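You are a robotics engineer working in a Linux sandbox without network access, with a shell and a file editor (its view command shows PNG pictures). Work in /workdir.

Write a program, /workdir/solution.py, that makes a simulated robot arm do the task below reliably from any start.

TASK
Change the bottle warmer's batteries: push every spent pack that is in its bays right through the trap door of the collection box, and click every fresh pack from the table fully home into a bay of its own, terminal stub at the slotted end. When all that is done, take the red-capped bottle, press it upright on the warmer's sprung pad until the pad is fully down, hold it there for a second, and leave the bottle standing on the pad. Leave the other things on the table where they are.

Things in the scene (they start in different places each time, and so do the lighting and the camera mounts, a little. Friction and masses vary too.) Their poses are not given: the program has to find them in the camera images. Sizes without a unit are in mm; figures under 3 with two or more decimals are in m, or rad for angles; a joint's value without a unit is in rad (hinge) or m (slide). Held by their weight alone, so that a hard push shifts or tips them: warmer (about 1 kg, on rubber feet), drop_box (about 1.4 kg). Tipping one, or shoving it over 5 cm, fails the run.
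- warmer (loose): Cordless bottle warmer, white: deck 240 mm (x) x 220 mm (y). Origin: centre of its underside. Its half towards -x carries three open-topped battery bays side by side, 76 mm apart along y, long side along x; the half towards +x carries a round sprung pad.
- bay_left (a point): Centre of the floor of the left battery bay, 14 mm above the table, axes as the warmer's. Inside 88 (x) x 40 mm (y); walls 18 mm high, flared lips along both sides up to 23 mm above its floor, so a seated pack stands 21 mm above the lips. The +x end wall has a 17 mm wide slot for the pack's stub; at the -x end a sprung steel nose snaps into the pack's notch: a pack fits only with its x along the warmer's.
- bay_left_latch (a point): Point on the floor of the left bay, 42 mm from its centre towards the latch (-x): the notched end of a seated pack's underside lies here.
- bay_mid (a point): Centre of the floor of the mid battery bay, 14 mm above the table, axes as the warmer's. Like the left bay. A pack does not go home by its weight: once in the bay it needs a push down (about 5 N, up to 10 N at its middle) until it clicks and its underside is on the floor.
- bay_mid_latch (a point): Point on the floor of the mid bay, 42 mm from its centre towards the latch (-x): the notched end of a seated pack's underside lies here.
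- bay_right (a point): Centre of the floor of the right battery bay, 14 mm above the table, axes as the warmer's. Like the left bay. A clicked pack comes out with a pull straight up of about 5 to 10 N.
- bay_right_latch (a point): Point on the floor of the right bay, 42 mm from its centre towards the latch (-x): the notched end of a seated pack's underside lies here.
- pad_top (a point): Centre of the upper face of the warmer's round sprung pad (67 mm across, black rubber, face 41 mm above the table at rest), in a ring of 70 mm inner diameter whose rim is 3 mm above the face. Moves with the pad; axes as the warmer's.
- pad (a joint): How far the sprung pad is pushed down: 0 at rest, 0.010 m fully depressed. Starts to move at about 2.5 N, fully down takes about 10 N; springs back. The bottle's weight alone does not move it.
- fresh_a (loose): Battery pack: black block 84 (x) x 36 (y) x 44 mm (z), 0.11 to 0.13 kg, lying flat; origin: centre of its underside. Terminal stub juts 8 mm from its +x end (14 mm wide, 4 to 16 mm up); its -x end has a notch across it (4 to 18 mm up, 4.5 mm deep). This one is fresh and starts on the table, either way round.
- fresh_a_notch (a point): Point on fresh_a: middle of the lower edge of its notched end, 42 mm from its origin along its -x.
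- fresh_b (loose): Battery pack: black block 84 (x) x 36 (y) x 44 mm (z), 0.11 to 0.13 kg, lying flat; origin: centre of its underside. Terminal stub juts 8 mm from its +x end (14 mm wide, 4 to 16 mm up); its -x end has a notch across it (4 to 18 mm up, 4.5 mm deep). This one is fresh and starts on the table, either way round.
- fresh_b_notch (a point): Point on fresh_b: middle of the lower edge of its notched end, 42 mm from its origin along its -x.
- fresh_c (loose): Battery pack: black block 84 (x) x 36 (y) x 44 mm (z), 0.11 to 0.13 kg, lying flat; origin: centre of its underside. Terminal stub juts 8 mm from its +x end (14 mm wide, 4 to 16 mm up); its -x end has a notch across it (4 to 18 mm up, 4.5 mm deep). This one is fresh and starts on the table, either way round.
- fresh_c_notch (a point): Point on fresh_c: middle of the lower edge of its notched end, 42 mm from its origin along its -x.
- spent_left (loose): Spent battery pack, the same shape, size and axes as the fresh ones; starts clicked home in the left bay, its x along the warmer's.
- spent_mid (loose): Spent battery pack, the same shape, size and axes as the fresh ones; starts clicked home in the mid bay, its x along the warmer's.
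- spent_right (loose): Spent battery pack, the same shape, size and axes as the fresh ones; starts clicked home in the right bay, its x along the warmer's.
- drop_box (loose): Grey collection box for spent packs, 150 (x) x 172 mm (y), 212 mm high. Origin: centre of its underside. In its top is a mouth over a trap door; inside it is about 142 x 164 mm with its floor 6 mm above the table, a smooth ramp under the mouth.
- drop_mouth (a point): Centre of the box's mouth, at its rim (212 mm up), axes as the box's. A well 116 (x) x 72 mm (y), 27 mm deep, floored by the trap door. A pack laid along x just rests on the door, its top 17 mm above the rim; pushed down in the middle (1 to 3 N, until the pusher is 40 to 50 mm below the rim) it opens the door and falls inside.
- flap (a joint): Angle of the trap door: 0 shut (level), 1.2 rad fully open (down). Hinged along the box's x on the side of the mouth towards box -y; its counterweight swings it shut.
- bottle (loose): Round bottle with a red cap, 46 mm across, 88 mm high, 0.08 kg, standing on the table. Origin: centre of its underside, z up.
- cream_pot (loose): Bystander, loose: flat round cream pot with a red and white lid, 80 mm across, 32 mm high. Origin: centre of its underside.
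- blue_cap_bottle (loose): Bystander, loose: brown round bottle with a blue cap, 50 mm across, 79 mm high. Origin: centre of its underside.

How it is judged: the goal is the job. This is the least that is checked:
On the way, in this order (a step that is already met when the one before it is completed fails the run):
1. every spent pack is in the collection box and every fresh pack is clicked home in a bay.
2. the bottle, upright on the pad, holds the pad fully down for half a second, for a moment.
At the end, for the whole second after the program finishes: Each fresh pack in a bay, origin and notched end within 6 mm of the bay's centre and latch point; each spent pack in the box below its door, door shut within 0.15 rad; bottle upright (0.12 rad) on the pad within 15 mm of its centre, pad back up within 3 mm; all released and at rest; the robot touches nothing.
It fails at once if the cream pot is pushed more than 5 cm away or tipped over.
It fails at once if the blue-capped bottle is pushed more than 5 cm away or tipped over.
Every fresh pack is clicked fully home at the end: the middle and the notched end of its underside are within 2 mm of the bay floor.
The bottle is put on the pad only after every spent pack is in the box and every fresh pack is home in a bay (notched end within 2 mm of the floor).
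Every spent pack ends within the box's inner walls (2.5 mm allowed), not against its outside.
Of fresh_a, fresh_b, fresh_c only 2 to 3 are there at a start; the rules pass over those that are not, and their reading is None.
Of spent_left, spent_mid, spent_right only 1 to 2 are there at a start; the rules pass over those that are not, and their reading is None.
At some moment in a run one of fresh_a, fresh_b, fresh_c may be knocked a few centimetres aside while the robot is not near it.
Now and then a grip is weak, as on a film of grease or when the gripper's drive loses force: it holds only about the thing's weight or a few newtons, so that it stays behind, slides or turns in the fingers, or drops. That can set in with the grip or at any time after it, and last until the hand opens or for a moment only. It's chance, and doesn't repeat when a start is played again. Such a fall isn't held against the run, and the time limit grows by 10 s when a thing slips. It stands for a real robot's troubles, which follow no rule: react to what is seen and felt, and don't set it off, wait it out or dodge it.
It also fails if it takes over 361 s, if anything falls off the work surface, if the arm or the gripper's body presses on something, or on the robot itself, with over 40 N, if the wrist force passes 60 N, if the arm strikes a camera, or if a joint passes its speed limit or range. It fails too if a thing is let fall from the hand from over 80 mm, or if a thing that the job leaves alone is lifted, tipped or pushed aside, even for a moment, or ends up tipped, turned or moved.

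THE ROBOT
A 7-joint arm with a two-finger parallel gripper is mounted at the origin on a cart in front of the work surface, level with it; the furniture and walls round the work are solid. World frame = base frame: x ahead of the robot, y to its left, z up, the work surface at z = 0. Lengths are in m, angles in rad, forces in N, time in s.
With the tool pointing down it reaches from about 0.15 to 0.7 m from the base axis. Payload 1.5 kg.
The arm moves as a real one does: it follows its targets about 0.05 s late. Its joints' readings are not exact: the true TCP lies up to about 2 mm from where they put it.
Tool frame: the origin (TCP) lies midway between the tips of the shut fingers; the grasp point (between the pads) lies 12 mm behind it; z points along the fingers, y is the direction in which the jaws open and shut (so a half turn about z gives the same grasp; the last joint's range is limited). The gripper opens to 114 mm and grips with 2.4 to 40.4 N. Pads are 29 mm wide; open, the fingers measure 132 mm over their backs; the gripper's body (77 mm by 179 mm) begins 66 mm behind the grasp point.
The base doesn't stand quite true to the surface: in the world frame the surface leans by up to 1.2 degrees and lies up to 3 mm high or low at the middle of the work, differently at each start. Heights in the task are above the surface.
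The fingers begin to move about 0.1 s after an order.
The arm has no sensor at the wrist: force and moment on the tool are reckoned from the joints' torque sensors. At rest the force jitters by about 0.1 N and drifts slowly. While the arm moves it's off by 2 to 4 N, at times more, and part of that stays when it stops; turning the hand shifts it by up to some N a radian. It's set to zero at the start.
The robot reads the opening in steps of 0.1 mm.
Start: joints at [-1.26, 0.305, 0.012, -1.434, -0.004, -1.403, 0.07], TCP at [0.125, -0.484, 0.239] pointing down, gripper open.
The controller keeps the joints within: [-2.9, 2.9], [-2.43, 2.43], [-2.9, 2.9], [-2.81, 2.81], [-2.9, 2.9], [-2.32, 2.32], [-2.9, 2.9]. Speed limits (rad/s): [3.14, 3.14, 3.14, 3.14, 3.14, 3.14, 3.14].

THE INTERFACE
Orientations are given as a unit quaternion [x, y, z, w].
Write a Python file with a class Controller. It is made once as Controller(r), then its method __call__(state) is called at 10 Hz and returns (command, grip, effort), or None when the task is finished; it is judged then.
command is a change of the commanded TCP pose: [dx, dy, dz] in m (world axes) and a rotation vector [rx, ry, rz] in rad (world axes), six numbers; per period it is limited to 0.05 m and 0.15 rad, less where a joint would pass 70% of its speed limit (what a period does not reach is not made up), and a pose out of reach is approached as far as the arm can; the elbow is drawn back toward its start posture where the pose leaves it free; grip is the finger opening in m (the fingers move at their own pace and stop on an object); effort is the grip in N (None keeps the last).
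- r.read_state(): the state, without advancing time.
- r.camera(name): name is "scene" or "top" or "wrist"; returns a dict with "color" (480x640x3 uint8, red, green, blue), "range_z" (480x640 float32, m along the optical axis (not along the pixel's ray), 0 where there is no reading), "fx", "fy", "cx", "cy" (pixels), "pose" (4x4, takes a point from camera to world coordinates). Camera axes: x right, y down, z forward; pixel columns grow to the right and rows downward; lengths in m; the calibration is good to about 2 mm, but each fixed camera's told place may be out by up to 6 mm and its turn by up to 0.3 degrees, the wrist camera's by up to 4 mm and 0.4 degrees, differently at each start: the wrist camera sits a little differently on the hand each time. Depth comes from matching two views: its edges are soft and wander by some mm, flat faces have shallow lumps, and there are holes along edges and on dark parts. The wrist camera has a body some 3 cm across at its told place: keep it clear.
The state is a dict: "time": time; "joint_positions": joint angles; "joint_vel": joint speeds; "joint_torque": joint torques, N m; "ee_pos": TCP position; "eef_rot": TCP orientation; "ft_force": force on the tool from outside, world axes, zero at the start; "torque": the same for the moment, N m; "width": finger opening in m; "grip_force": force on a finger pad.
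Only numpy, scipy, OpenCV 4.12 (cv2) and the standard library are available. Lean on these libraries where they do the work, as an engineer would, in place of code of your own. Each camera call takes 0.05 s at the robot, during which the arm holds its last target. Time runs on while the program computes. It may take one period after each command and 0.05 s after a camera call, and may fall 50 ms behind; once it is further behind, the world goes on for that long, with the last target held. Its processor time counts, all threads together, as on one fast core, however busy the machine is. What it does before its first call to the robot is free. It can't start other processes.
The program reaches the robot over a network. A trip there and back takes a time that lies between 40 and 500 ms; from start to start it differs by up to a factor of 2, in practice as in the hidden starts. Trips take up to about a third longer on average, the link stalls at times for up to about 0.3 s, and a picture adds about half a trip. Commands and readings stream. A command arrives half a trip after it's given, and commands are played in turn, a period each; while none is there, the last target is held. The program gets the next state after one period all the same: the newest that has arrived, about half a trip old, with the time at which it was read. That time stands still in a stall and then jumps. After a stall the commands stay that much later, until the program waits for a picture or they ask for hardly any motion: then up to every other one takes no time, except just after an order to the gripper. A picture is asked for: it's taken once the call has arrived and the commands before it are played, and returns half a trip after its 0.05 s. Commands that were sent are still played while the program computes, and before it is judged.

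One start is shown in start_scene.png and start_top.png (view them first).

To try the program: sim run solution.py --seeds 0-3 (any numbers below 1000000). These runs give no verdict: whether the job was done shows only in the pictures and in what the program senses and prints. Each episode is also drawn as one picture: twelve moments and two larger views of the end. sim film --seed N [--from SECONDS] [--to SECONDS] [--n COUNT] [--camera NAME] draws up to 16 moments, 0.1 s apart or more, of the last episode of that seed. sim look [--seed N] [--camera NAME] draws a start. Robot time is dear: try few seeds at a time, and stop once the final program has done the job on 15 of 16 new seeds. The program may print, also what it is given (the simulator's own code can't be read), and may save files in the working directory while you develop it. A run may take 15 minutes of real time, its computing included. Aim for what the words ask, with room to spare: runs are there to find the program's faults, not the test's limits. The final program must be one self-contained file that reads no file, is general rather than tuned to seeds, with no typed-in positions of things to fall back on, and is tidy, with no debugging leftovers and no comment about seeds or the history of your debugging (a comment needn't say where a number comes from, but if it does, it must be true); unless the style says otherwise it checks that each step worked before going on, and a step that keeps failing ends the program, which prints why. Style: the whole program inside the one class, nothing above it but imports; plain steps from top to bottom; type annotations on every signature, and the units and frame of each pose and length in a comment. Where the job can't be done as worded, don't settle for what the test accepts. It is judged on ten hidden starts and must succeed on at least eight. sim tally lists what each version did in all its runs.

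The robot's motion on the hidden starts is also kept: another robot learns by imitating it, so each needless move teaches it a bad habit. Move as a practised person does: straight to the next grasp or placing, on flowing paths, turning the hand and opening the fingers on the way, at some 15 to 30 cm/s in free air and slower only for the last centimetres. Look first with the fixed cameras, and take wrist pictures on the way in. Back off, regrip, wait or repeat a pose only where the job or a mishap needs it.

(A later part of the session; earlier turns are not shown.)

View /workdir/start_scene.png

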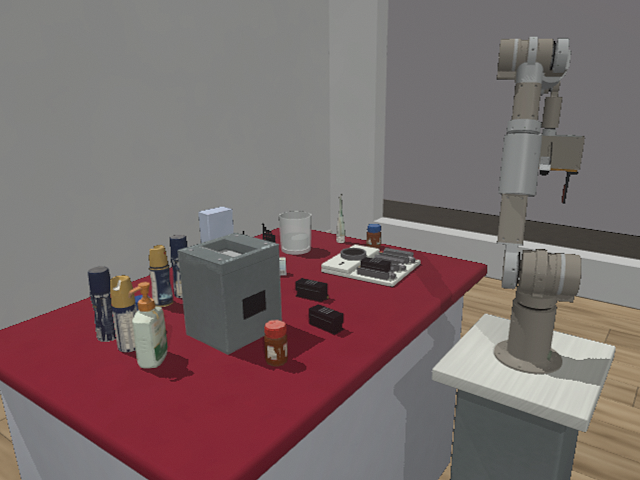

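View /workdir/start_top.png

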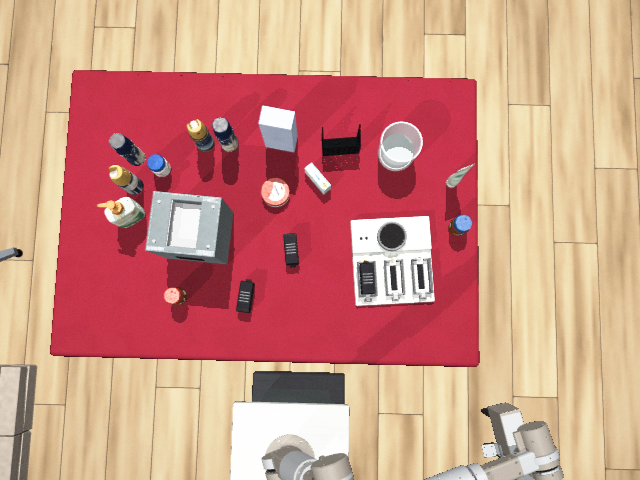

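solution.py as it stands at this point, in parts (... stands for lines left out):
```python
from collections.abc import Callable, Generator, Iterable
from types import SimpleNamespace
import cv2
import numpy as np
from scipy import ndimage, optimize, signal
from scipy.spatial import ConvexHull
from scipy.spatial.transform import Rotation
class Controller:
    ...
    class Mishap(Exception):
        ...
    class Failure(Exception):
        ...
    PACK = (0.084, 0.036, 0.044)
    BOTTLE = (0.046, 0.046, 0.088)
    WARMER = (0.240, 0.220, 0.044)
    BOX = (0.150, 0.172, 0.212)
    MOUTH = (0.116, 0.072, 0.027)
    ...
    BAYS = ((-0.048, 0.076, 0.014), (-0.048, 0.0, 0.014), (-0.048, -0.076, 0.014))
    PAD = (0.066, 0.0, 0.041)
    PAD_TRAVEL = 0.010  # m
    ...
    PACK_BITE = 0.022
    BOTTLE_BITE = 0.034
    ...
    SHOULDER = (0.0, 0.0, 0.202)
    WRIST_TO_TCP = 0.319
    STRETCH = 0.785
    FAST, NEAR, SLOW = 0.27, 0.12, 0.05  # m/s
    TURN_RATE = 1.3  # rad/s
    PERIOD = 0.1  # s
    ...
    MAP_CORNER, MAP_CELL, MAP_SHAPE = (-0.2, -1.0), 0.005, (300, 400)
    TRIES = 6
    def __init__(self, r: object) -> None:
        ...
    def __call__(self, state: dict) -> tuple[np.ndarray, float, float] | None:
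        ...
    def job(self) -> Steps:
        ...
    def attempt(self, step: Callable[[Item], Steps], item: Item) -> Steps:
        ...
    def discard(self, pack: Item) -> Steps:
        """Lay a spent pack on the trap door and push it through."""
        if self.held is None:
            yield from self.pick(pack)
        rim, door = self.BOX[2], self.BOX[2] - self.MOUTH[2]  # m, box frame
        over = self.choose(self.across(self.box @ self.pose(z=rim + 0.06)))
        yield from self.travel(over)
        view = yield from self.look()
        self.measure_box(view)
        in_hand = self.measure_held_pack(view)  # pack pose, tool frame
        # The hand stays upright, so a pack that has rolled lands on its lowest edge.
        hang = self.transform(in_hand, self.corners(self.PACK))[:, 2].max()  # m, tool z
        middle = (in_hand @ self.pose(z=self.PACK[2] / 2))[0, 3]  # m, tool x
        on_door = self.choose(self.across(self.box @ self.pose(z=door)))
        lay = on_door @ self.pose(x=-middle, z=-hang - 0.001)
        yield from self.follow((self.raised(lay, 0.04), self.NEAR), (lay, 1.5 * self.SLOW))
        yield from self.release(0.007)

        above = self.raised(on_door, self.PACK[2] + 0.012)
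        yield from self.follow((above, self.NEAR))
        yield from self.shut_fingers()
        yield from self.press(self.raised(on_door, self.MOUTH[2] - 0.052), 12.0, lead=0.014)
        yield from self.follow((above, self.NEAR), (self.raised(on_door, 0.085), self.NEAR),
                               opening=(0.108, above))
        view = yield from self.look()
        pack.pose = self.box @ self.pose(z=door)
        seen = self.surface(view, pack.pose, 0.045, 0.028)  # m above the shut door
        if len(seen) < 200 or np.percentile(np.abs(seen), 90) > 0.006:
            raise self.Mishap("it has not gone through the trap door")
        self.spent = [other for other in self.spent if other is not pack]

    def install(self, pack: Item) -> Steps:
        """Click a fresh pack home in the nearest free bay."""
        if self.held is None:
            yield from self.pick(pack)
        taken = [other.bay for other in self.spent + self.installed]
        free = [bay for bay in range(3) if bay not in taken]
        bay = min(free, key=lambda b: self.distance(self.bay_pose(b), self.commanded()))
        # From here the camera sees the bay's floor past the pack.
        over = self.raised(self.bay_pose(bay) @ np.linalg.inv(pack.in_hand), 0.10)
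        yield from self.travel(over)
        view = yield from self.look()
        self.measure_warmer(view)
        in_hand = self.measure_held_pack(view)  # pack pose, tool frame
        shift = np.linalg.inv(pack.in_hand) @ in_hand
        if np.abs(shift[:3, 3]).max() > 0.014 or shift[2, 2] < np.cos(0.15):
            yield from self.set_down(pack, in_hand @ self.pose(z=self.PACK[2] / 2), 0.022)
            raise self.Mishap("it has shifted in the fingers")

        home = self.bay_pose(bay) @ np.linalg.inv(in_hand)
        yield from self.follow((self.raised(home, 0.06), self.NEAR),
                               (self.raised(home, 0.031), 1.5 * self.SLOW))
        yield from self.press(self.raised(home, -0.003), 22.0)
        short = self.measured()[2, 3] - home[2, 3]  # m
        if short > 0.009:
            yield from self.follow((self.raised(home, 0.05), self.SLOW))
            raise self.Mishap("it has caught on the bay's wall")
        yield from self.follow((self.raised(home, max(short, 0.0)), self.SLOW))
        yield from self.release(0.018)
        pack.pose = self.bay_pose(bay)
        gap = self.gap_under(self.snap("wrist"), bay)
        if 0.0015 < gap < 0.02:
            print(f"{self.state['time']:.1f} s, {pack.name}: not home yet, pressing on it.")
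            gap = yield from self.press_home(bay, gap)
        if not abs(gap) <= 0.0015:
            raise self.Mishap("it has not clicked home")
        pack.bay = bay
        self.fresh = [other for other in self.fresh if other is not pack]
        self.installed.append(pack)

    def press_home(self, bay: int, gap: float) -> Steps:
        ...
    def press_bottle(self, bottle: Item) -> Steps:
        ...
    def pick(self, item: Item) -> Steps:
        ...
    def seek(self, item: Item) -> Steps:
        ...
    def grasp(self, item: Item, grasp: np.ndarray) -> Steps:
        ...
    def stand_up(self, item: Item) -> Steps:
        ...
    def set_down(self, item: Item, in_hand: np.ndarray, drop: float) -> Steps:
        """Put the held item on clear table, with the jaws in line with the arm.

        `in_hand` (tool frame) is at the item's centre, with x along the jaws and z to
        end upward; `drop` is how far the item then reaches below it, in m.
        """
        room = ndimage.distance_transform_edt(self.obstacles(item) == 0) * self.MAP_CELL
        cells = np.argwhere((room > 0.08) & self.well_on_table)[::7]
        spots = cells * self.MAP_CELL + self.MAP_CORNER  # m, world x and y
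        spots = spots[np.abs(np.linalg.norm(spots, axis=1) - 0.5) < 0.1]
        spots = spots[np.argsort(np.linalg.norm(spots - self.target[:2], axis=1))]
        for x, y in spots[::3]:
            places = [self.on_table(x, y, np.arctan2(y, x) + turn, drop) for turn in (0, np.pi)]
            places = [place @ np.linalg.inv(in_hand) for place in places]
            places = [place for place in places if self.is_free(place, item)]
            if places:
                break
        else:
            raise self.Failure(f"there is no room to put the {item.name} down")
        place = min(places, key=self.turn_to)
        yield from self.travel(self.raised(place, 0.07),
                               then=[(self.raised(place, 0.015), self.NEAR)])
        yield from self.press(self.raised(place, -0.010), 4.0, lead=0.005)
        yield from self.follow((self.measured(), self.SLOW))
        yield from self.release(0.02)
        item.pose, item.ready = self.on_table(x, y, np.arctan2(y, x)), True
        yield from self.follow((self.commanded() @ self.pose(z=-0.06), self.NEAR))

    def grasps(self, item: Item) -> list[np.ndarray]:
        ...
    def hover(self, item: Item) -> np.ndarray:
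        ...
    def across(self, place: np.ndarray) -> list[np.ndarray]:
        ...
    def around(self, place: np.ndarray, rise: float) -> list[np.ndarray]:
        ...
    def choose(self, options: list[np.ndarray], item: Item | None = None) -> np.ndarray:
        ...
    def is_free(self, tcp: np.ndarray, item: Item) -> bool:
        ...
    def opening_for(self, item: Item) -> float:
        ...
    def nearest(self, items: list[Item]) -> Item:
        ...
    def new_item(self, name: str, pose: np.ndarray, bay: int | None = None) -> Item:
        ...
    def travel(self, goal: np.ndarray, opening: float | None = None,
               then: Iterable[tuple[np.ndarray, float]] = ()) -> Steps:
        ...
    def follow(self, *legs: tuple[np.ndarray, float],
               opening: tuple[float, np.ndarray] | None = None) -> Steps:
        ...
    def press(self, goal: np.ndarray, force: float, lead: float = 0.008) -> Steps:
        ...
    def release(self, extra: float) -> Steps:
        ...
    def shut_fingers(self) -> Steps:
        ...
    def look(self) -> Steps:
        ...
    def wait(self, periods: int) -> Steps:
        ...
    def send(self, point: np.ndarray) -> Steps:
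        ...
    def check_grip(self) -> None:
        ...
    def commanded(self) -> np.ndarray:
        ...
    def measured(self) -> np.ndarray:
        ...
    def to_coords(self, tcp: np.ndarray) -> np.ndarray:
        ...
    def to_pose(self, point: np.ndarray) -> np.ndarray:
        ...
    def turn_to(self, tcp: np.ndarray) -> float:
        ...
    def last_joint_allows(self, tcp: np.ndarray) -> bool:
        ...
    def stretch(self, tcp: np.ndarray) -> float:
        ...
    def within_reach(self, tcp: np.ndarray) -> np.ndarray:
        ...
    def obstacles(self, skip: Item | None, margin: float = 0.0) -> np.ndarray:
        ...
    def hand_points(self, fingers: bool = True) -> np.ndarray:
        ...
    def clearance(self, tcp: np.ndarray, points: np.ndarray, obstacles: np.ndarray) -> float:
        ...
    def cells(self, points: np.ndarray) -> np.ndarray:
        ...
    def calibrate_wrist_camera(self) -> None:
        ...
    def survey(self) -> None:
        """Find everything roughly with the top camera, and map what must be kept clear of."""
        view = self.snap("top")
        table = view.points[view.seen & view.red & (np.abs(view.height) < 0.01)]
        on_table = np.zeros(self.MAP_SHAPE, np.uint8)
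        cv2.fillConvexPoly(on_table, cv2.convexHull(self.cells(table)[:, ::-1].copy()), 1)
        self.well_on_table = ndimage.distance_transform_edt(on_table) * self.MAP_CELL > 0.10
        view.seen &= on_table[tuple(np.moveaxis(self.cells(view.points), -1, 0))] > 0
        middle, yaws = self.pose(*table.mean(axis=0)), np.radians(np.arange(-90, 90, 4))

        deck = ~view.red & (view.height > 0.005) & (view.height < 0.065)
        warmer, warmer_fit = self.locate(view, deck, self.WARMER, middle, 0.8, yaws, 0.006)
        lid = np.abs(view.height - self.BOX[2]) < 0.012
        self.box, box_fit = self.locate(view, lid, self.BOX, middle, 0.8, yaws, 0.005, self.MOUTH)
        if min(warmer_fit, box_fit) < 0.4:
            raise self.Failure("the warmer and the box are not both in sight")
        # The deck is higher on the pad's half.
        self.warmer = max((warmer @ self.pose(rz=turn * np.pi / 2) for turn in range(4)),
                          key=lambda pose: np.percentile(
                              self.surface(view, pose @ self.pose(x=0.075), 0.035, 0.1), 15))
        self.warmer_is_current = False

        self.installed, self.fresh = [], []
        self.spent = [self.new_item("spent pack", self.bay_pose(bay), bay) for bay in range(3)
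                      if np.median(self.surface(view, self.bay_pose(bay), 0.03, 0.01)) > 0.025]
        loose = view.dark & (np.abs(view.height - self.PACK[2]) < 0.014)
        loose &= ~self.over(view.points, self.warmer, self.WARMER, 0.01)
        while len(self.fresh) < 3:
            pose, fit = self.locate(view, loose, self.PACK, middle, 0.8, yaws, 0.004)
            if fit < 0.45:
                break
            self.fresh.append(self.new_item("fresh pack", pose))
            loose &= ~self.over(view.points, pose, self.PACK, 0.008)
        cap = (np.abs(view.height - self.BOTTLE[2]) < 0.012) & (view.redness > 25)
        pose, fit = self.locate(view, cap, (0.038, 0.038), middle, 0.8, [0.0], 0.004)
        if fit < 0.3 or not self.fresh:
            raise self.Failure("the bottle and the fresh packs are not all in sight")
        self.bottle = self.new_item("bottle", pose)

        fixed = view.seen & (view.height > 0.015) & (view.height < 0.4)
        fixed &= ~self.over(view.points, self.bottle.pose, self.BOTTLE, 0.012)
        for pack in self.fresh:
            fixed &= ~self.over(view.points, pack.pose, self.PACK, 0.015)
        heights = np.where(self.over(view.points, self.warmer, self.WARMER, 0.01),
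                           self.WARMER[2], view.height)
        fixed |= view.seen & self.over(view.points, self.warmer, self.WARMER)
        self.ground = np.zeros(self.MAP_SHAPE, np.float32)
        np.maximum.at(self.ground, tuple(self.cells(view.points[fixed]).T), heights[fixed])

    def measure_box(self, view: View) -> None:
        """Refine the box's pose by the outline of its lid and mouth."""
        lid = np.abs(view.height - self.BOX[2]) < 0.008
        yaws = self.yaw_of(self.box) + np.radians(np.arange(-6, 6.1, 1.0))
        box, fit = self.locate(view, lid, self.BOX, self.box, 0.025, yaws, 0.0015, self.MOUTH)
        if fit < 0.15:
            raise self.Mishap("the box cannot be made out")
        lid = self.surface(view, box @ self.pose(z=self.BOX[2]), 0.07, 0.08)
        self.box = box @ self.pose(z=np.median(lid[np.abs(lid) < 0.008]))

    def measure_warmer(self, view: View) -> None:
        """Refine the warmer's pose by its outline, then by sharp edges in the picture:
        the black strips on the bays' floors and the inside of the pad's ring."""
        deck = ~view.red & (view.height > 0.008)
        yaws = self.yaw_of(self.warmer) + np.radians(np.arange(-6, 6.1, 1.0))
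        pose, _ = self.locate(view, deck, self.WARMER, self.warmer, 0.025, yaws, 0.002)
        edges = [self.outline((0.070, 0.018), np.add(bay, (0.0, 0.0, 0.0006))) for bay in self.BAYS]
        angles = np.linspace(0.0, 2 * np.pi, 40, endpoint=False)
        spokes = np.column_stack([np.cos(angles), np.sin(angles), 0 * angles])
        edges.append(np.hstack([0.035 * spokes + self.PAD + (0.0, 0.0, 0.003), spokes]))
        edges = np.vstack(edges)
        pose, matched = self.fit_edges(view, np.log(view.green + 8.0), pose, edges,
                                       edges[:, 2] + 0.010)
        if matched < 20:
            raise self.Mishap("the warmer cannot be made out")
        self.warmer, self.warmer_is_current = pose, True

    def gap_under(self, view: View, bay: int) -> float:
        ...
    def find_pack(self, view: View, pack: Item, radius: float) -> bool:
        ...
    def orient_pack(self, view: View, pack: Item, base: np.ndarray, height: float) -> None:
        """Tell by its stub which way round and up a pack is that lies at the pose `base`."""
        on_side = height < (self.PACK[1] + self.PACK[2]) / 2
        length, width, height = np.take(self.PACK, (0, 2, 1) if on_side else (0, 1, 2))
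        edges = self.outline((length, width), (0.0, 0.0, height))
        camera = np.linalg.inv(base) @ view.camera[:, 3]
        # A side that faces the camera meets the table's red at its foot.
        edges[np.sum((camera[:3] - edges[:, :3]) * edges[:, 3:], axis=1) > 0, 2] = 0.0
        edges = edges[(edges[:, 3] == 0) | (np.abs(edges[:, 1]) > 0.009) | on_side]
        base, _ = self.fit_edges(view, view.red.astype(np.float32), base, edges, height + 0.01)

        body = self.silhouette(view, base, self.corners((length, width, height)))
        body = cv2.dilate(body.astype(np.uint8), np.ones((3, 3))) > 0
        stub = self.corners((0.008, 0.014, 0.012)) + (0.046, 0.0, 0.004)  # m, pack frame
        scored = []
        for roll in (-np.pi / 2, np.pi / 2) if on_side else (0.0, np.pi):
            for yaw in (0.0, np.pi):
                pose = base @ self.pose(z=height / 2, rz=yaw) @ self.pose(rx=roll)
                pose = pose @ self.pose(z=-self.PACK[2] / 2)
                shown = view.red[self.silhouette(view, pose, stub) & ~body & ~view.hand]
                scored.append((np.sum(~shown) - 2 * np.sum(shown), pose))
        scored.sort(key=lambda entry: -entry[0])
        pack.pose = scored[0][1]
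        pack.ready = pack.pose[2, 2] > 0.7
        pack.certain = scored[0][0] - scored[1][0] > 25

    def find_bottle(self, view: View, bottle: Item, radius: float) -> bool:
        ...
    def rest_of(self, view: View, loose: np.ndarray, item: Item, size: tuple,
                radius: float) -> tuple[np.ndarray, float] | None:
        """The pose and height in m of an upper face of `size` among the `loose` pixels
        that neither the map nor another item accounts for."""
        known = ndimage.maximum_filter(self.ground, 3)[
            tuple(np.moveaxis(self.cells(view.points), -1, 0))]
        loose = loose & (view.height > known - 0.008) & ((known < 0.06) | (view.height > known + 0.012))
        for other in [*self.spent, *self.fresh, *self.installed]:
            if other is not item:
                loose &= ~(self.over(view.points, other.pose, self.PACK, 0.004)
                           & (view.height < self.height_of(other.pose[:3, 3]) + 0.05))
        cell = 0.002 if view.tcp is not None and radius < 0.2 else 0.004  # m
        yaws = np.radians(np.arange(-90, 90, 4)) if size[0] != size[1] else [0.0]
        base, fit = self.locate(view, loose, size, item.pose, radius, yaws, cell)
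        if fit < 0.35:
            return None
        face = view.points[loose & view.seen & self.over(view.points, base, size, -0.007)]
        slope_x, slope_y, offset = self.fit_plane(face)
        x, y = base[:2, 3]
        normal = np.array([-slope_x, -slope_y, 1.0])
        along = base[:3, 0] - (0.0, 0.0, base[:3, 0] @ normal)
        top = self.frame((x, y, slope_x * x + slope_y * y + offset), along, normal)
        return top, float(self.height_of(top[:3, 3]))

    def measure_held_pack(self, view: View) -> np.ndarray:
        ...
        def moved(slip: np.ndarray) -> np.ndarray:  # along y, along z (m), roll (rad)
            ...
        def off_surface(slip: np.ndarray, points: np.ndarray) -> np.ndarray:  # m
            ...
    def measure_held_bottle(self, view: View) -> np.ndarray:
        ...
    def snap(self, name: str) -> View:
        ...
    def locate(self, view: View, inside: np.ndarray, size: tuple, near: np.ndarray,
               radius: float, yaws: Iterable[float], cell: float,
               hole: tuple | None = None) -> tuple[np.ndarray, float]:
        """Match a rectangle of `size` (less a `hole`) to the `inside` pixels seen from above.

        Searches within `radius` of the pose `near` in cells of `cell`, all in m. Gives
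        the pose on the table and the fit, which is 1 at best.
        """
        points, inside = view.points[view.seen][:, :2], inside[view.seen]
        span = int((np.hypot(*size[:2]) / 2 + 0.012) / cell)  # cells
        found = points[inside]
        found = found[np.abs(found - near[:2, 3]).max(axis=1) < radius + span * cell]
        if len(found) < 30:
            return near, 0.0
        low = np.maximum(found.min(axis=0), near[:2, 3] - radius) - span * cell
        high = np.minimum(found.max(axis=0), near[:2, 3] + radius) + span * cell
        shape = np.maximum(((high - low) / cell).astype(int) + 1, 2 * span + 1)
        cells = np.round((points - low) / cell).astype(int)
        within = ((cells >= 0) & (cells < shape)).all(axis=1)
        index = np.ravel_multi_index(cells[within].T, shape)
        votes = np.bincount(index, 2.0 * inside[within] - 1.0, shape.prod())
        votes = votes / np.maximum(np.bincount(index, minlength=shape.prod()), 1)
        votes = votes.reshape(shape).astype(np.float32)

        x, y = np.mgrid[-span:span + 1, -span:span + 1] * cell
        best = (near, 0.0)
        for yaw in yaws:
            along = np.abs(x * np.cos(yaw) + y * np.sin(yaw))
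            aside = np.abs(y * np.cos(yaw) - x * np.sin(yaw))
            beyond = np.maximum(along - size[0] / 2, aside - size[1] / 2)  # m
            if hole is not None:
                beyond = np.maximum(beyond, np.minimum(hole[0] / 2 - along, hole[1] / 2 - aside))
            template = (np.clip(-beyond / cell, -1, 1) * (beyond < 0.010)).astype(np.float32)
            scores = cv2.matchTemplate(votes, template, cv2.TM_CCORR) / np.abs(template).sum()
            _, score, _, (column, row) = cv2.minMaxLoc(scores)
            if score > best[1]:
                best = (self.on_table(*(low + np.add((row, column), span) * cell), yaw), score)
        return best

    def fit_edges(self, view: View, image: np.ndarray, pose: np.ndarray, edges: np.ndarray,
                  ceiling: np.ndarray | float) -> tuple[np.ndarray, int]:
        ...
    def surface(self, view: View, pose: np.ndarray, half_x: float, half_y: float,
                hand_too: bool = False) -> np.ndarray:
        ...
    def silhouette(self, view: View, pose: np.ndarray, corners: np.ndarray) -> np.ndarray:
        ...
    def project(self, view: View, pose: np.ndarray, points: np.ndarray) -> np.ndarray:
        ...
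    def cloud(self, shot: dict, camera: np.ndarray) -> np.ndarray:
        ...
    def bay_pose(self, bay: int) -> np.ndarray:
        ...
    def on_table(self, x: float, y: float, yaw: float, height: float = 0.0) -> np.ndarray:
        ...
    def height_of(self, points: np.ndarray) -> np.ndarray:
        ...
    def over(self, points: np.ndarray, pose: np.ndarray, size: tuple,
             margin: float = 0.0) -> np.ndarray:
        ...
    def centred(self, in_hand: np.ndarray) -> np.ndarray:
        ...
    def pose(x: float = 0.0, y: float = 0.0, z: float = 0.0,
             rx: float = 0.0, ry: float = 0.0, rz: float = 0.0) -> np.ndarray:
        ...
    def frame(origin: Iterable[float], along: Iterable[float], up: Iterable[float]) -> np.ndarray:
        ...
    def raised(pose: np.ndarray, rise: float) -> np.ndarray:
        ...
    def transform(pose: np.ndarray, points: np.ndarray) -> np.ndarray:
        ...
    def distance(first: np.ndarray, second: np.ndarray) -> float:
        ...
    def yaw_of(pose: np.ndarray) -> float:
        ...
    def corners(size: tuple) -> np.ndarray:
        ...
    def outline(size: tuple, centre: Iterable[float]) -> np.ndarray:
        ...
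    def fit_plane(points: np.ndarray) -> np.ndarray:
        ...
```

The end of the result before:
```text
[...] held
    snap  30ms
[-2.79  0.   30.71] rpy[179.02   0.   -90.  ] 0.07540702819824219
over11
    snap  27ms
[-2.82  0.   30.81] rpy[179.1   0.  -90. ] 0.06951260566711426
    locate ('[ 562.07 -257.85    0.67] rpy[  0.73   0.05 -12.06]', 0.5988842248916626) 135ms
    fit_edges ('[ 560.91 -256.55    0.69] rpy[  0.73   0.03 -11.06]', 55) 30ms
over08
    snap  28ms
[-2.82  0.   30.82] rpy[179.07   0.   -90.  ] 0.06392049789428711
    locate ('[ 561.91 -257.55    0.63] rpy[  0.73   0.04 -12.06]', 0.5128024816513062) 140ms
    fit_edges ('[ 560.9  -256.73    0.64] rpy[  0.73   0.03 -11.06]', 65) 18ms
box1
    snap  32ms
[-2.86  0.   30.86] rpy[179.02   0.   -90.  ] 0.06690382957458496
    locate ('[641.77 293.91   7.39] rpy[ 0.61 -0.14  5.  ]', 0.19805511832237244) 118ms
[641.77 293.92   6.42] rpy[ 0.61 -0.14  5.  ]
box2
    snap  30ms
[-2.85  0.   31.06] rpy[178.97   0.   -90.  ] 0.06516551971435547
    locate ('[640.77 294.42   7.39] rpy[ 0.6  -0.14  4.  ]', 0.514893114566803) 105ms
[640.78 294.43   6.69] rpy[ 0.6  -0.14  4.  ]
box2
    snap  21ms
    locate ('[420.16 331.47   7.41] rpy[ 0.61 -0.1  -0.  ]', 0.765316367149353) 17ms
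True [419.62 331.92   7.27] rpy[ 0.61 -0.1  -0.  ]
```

```bash
cd /workdir; python3 - <<'E'
s=open('solution.py').read()
s=s.replace("""        edges = self.outline((length, width), (0.0, 0.0, height))
""","""        edges = self.outline((length, width), (0.0, 0.0, height - 0.0033))  # below the bevel
""")
s=s.replace("""        points, inside = view.points[view.seen][:, :2], inside[view.seen]
""","""        every = np.s_[::2, ::2] if view.tcp is not None else np.s_[:, :]
        points, inside = view.points[every][view.seen[every]][:, :2], inside[every][view.seen[every]]
""")
s=s.replace("if fit < 0.45:","if fit < 0.6:")
open('solution.py','w').write(s)
E
OMP_NUM_THREADS=1 OPENBLAS_NUM_THREADS=1 python3 off.py | grep -A4 '^p[01]'
cat > harness.txt <<'E'


import pickle, traceback, time as _time
Base = Controller
def _f(T): return '%s %s'%((T[:3,3]*1e3).round(1),Rotation.from_matrix(T[:3,:3]).as_euler('xyz',degrees=True).round(1))
class Controller(Base):
    def __init__(s,r):
        super().__init__(r); s.log=[]; s.shots=[]; s.key=None; s.notes=[]
        np.set_printoptions(suppress=True,linewidth=200)
    def note(s,*a): s.notes.append('%.1f '%s.state['time']+' '.join(map(str,a)))
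    def __call__(s,st):
        if s.key is None: s.key='k'; s.first=st
        try: out=super().__call__(st)
        except Exception: print(traceback.format_exc()); out=None
        s.log.append(dict(st,cmd=s.target.copy(),g=s.opening,held=s.held is not None))
        if out is not None: out=s.inject(out)
        if out is None:
            s.key='%.4f'%s.shots[0]['shot']['pose'][0,3]; print('key',s.key)
            pickle.dump(dict(log=s.log,shots=s.shots,mount=s.mount,told=s.told_mount),open('/workdir/data/run_%s.pkl'%s.key,'wb'))
            open('/workdir/data/run_%s.txt'%s.key,'w').write('\n'.join(s.notes)+'\n')
            if VERBOSE: print('\n'.join(s.notes))
        return out
    def inject(s,out): return out
    def snap(s,n):
        v=super().snap(n); s.shots.append(dict(shot=v.shot,name=n,t=s.state['time'],held=s.held is not None,warmer=getattr(s,'warmer',None),box=getattr(s,'box',None))); return v
    def survey(s):
        super().survey(); s.note('mount',((s.told_mount-s.mount)[:3,3]*1e3).round(1),'spent',[p.bay for p in s.spent],'fresh',len(s.fresh),'W',_f(s.warmer),'B',_f(s.box))
    def fit_edges(s,*a):
        x=super().fit_edges(*a); s.note('edges',_f(x[0]),x[1]); return x
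    def measure_box(s,v): super().measure_box(v); s.note('box',_f(s.box))
    def measure_held_pack(s,v):
        x=super().measure_held_pack(v); s.note('inhand',_f(x),'exp',_f(s.held.in_hand)); return x
    def measure_held_bottle(s,v):
        x=super().measure_held_bottle(v); s.note('inhand',_f(x),'exp',_f(s.held.in_hand)); return x
    def gap_under(s,*a):
        x=super().gap_under(*a); s.note('gap %.2f'%(x*1e3)); return x
    def find_pack(s,v,p,r):
        x=super().find_pack(v,p,r); s.note('pack',x,r,_f(p.pose),p.on_table,p.ready,p.certain); return x
    def find_bottle(s,v,p,r):
        x=super().find_bottle(v,p,r); s.note('bottle',x,r,_f(p.pose),p.on_table,p.ready); return x
    def press(s,goal,*a,**k):
        n=len(s.log); yield from super().press(goal,*a,**k)
        F=np.array([l['ft_force'] for l in s.log[n:]]); e=[((l['ee_pos']-l['cmd'][:3])[:2]*1e3).round(1) for l in s.log[n:]]
        s.note('press short %.1f'%((s.state['ee_pos'][2]-goal[2,3])*1e3),'Fz',F[:,2].round().astype(int).tolist(),'Fxy',abs(F[:,:2]).max(0).round(1),'lat',e[min(3,len(e)-1)])
    def look(s):
        t=s.target.copy(); v=yield from super().look(); d=(s.target-t)[:3]*1e3
        if abs(d).max()>.5: s.note('anchor',d.round(1))
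        return v
E
cat > dev.sh <<'E'
#!/bin/bash
# usage: dev.sh seeds [verbose] [extra]
(cat solution.py harness.txt; echo "VERBOSE=${2:-0}"; [ -n "$3" ] && cat $3) > dev.py
sim run dev.py --seeds $1
E
chmod +x dev.sh; ./dev.sh 0 1
```

```text
p13
    snap  30ms
    locate ('[449.41   8.68   3.53] rpy[ 0.67 -0.07 -2.  ]', 0.7792559266090393) 124ms
    fit_edges ('[449.75   9.75   3.54] rpy[ 0.67 -0.06 -2.86]', 27) 11ms
True [449.75   9.75   3.54] rpy[ 0.67 -0.06 -2.86] True True
p07
    snap  23ms
    locate ('[449.33   8.26   3.4 ] rpy[ 0.67 -0.07 -2.  ]', 0.7618722319602966) 115ms
    fit_edges ('[449.71   9.85   3.42] rpy[ 0.67 -0.06 -2.67]', 24) 17ms
True [449.71   9.85   3.42] rpy[ 0.67 -0.06 -2.67] True True
seed 0: stopped at 35.23 s: the arm or the gripper's body pressed on something with over 40 N (35.23 s, 0.31 s of it while the program computed)
  peaks (forces smoothed over 0.04 s; joint_speed as a share of its limit): {'wrist_N': 44.16, 'joint_speed': 0.39}
  printed:
    15.9 s, spent pack: it has not gone through the trap door.
    24.0 s, spent pack: it cannot be made out.
seed 0 drawn, picture: /workdir/pics/film_4_0.png
1 run
Traceback (most recent call last):
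  File "/workdir/off.py", line 30, in <module>
    if 'box' in n:c.measure_box(V);print(f(c.box))
                  ~~~~~~~~~~~~~^^^
  File "/workdir/solution.py", line 661, in measure_box
    raise self.Mishap("the box cannot be made out")
solution.Controller.Mishap: the box cannot be made out
```

View /workdir/pics/film_4_0.png

```bash
cd /workdir; wc -l solution.py; sim film --seed 0 --from 8 --to 16 --n 16 --camera wrist
```

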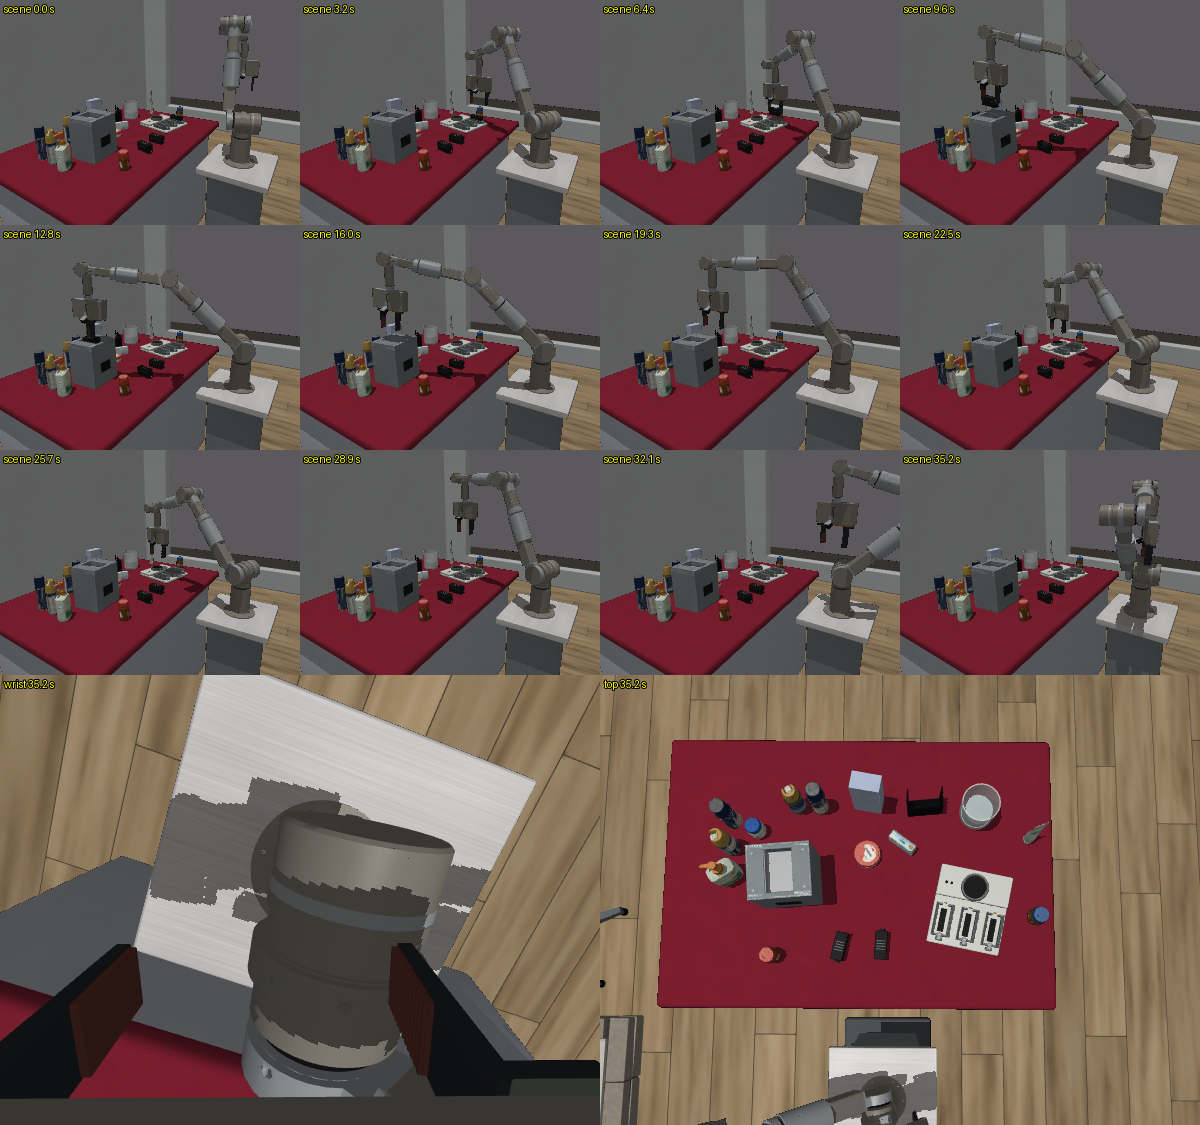

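```text
1031 solution.py
picture: /workdir/pics/part_0_0.png
```

View /workdir/pics/part_0_0.png

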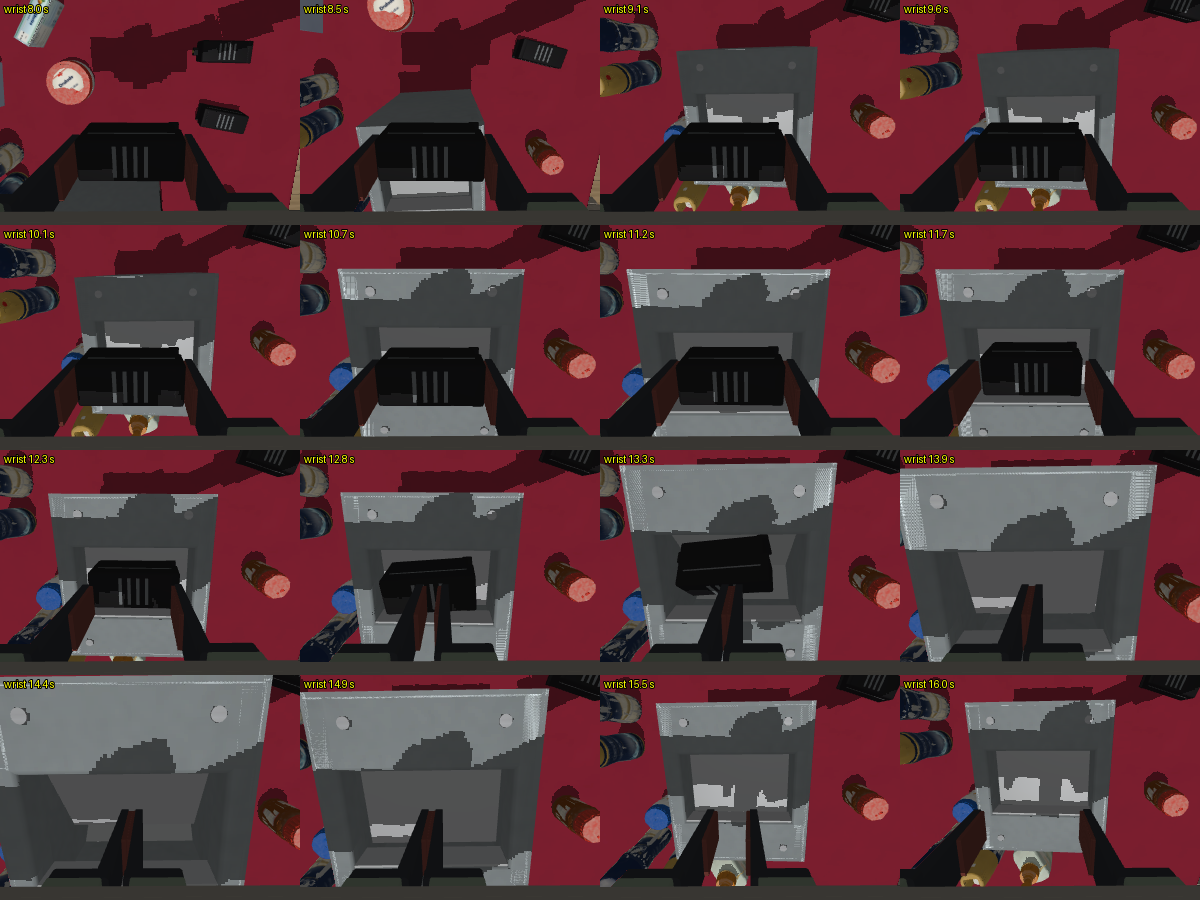

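```bash
cd /workdir; python3 - <<'E'
s=open('solution.py').read()
old=s[s.index("        above = self.raised(on_door, self.PACK[2] + 0.012)"):s.index("    def install(")]
new='''        pack.pose = self.box @ self.pose(z=door)

        above = self.raised(on_door, self.PACK[2] + 0.012)
        for depth in (0.050, 0.056):  # m, fingertips below the rim
            yield from self.follow((above, self.NEAR))
            yield from self.shut_fingers()
            yield from self.press(self.raised(on_door, self.MOUTH[2] - depth), 12.0, lead=0.014)
            yield from self.follow((above, self.NEAR), (self.raised(on_door, 0.085), self.NEAR),
                                   opening=(0.108, above))
            for _ in range(3):  # the door takes a moment to swing shut
                view = yield from self.look()
                if self.door_is_clear(view):
                    self.spent = [other for other in self.spent if other is not pack]
                    return
        raise self.Mishap("it has not gone through the trap door")

'''
s=s.replace("(self.raised(lay, 0.04), self.NEAR), (lay, 1.5 * self.SLOW))\n        yield from self.release(0.007)\n\n"+old,"(self.raised(lay, 0.04), self.NEAR), (lay, 1.5 * self.SLOW))\n        yield from self.release(0.007)\n"+new)
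s=s.replace('''    def measure_warmer(''','''    def door_is_clear(self, view: View) -> bool:
        """Whether the trap door is shut, with nothing on it or on the lid."""
        lid = self.box @ self.pose(z=self.BOX[2])
        on_lid = self.surface(view, lid, 0.075, 0.086)  # m above the rim
        on_door = self.surface(view, lid, 0.042, 0.022) + self.MOUTH[2]  # m above the shut door
        return (len(on_door) > 200 and np.percentile(np.abs(on_door), 85) < 0.006
                and np.mean(on_lid > 0.010) < 0.02)

    def measure_warmer(''')
s=s.replace('''        known = ndimage.maximum_filter(self.ground, 3)[
            tuple(np.moveaxis(self.cells(view.points), -1, 0))]
''','''        cells = tuple(np.moveaxis(self.cells(view.points), -1, 0))
        known = ndimage.maximum_filter(self.ground, 3)[cells]  # m
        loose = loose & (self.from_edge[cells] > 0) & (view.height < known + 0.10)
''').replace("loose = loose & (view.height > known - 0.008) & (","loose &= (view.height > known - 0.008) & (")
s=s.replace("self.well_on_table = ndimage.distance_transform_edt(on_table) * self.MAP_CELL > 0.10","self.from_edge = ndimage.distance_transform_edt(on_table) * self.MAP_CELL  # m")
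s=s.replace("& self.well_on_table)","& (self.from_edge > 0.10))")
s=s.replace("""        if fit < 0.35:
            return None""","""        if fit < 0.45:
            return None""")
s=s.replace('''        if fit < 0.15:
            raise self.Mishap("the box''','''        if fit < 0.12:
            raise self.Mishap("the box''')
open('solution.py','w').write(s)
h=open('harness.txt').read()
h=h.replace("def note(s,*a): s.notes.append('%.1f '%s.state['time']+' '.join(map(str,a)))","def note(s,*a):\n        s.notes.append('%.1f '%s.state['time']+' '.join(map(str,a)))\n        if VERBOSE: print(s.notes[-1])")
h=h.replace("            if VERBOSE: print('\\n'.join(s.notes))\n","")
h+='''    def door_is_clear(s,v):
        x=super().door_is_clear(v); d=s.surface(v,s.box@s.pose(z=.185),.042,.022); s.note('door',x,len(d),(np.percentile(d,[5,15,50,85,95])*1e3).round(1)); return x
    def locate(s,*a):
        x=super().locate(*a); s.fits=getattr(s,'fits',[])+[round(x[1],2)]
        if VERBOSE>1: s.note('fit',round(x[1],2))
        return x
'''
h=h.replace("s.note('box',_f(s.box))","s.note('box',_f(s.box),s.fits[-1])").replace("p.on_table,p.ready,p.certain)","p.on_table,p.ready,p.certain,s.fits[-1])").replace("p.on_table,p.ready)","p.on_table,p.ready,s.fits[-1])")
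open('harness.txt','w').write(h)
E
./dev.sh 0 1
```

```text
seed 0: stopped at 42.41 s: the program stopped with an error, or used up its computing time (42.41 s, 0.39 s of it while the program computed)
  peaks (forces smoothed over 0.04 s; joint_speed as a share of its limit): {'wrist_N': 7.51, 'joint_speed': 0.27}
  printed:
    Traceback (most recent call last):
      File "/workdir/dev.py", line 1063, in __call__
        pickle.dump(dict(log=s.log,shots=s.shots,mount=s.mount,told=s.told_mount),open('/workdir/data/run_%s.pkl'%s.key,'wb'))
        ~~~~~~~~~~~^^^^^^^^^^^^^^^^^^^^^^^^^^^^^^^^^^^^^^^^^^^^^^^^^^^^^^^^^^^^^^^^^^^^^^^^^^^^^^^^^^^^^^^^^^^^^^^^^^^^^^^^^^^
    OSError: [Errno 27] File too large
    0.0 mount [-2.6  1.1 -1.1] spent [2] fresh 2 W [ 565.3 -258.7    6.7] [  0.6   0.2 -10. ] B [647.8 290.6  12.7] [0.6 0.1 2. ]
    3.3 anchor [-3.6 -1.6  0.4]
    3.3 edges [ 561.4 -256.7    1. ] [  0.8   0.  -10.9] 89
    9.8 anchor [ 0.7 -0.8 -0.1]
    9.8 box [640.8 295.6   6.4] [ 0.6 -0.1  4. ] 0.41
    9.8 inhand [ 0.4  0.  22. ] [179.8   0.  -90. ] exp [ 0.5 -0.  21.8] [180.   0. -90.]
    14.4 press short -0.6 Fz [0, -1, 0, 0, 1, 3, 6, 6, 3, 0, 3, 4, -1, -1, -7, 3, 2, 1, 1, 1] Fxy [2.3 5.6] lat [0.2 2.2]
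    16.0 anchor [-0.7  1.6  0.7]
    16.0 door False 12403 [-1.  -0.5  0.4 13.6 25.8]
    16.2 door False 13051 [-1.  -0.5  0.4 17.6 26. ]
    16.4 door False 13043 [-1.  -0.5  0.4 17.8 26.1]
    19.7 press short -0.8 Fz [-2, -2, 0, 1, 0, 0, 0, 0, 1, 0, 0, 0, 2, 0, 1, 1, 0, 1, 1, 1] Fxy [2.1 2.2] lat [0.5 1.2]
    21.3 door False 12283 [-1.  -0.5  0.3 13.6 25.8]
    21.5 door False 13099 [-1.  -0.5  0.4 18.  26.1]
    21.7 door False 13112 [-1.  -0.5  0.4 18.  26. ]
    21.7 s, spent pack: it has not gone through the trap door.
    22.9 anchor [-0.2 -0.4 -0.6]
    22.9 pack False 0.1 [640.5 293.6 191.4] [ 0.6 -0.1  4. ] True True True 0.0
    22.9 pack False 0.45 [640.5 293.6 191.4] [ 0.6 -0.1  4. ] True True True 0.25
    24.1 anchor [-0.   0.5  0.2]
    24.1 pack False 0.45 [640.5 293.6 191.4] [ 0.6 -0.1  4. ] True True True 0.28
    24.1 pack False 0.8 [640.5 293.6 191.4] [ 0.6 -0.1  4. ] True True True 0.39
    24.1 s, spent pack: it cannot be made out.
    25.4 pack False 0.1 [640.5 293.6 191.4] [ 0.6 -0.1  4. ] True True True 0.0
    25.4 pack False 0.45 [640.5 293.6 191.4] [ 0.6 -0.1  4. ] True True True 0.28
    26.8 anchor [0.3 0.1 0.9]
    26.8 pack False 0.45 [640.5 293.6 191.4] [ 0.6 -0.1  4. ] True True True 0.29
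    26.8 pack False 0.8 [640.5 293.6 191.4] [ 0.6 -0.1  4. ] True True True 0.43
    26.8 s, spent pack: it cannot be made out.
    28.1 anchor [-0.2 -0.6 -1.1]
    28.1 pack False 0.1 [640.5 293.6 191.4] [ 0.6 -0.1  4. ] True True True 0.0
    28.1 pack False 0.45 [640.5 293.6 191.4] [ 0.6 -0.1  4. ] True True True 0.31
    29.4 pack False 0.45 [640.5 293.6 191.4] [ 0.6 -0.1  4. ] True True True 0.29
    29.4 pack False 0.8 [640.5 293.6 191.4] [ 0.6 -0.1  4. ] True True True 0.34
    29.4 s, spent pack: it cannot be made out.
    30.8 pack False 0.1 [640.5 293.6 191.4] [ 0.6 -0.1  4. ] True True True 0.0
    30.8 pack False 0.45 [640.5 293.6 191.4] [ 0.6 -0.1  4. ] True True True 0.27
    32.2 pack False 0.45 [640.5 293.6 191.4] [ 0.6 -0.1  4. ] True True True 0.29
    32.2 pack True 0.8 [ 628.  -259.3    8.3] [  4.8  -0.5 -18. ] False True True 0.51
    36.4 anchor [ 0. -0. -2.]
    36.4 pack False 0.1 [ 628.  -259.3    8.3] [  4.8  -0.5 -18. ] False True True 0.0
    36.4 pack False 0.45 [ 628.  -259.3    8.3] [  4.8  -0.5 -18. ] False True True 0.28
    38.6 anchor [-0.3  0.1  1.9]
    38.6 pack False 0.45 [ 628.  -259.3    8.3] [  4.8  -0.5 -18. ] False True True 0.34
    38.6 pack False 0.8 [ 628.  -259.3    8.3] [  4.8  -0.5 -18. ] False True True 0.3
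    38.6 s, spent pack: it cannot be made out.
    40.3 anchor [ 0.5 -0.4  0.9]
    40.3 pack False 0.1 [ 628.  -259.3    8.3] [  4.8  -0.5 -18. ] False True True 0.0
    40.3 pack False 0.45 [ 628.  -259.3    8.3] [  4.8  -0.5 -18. ] False True True 0.27
    42.1 anchor [-0.4  1.  -1.1]
    42.1 pack False 0.45 [ 628.  -259.3    8.3] [  4.8  -0.5 -18. ] False True True 0.3
    42.1 pack False 0.8 [ 628.  -259.3    8.3] [  4.8  -0.5 -18. ] False True True 0.27
    42.1 s, spent pack: it cannot be made out.
    Giving up: 6 tries with the spent pack went wrong.
    key 0.4016
seed 0 drawn, picture: /workdir/pics/film_5_0.png
1 run
```

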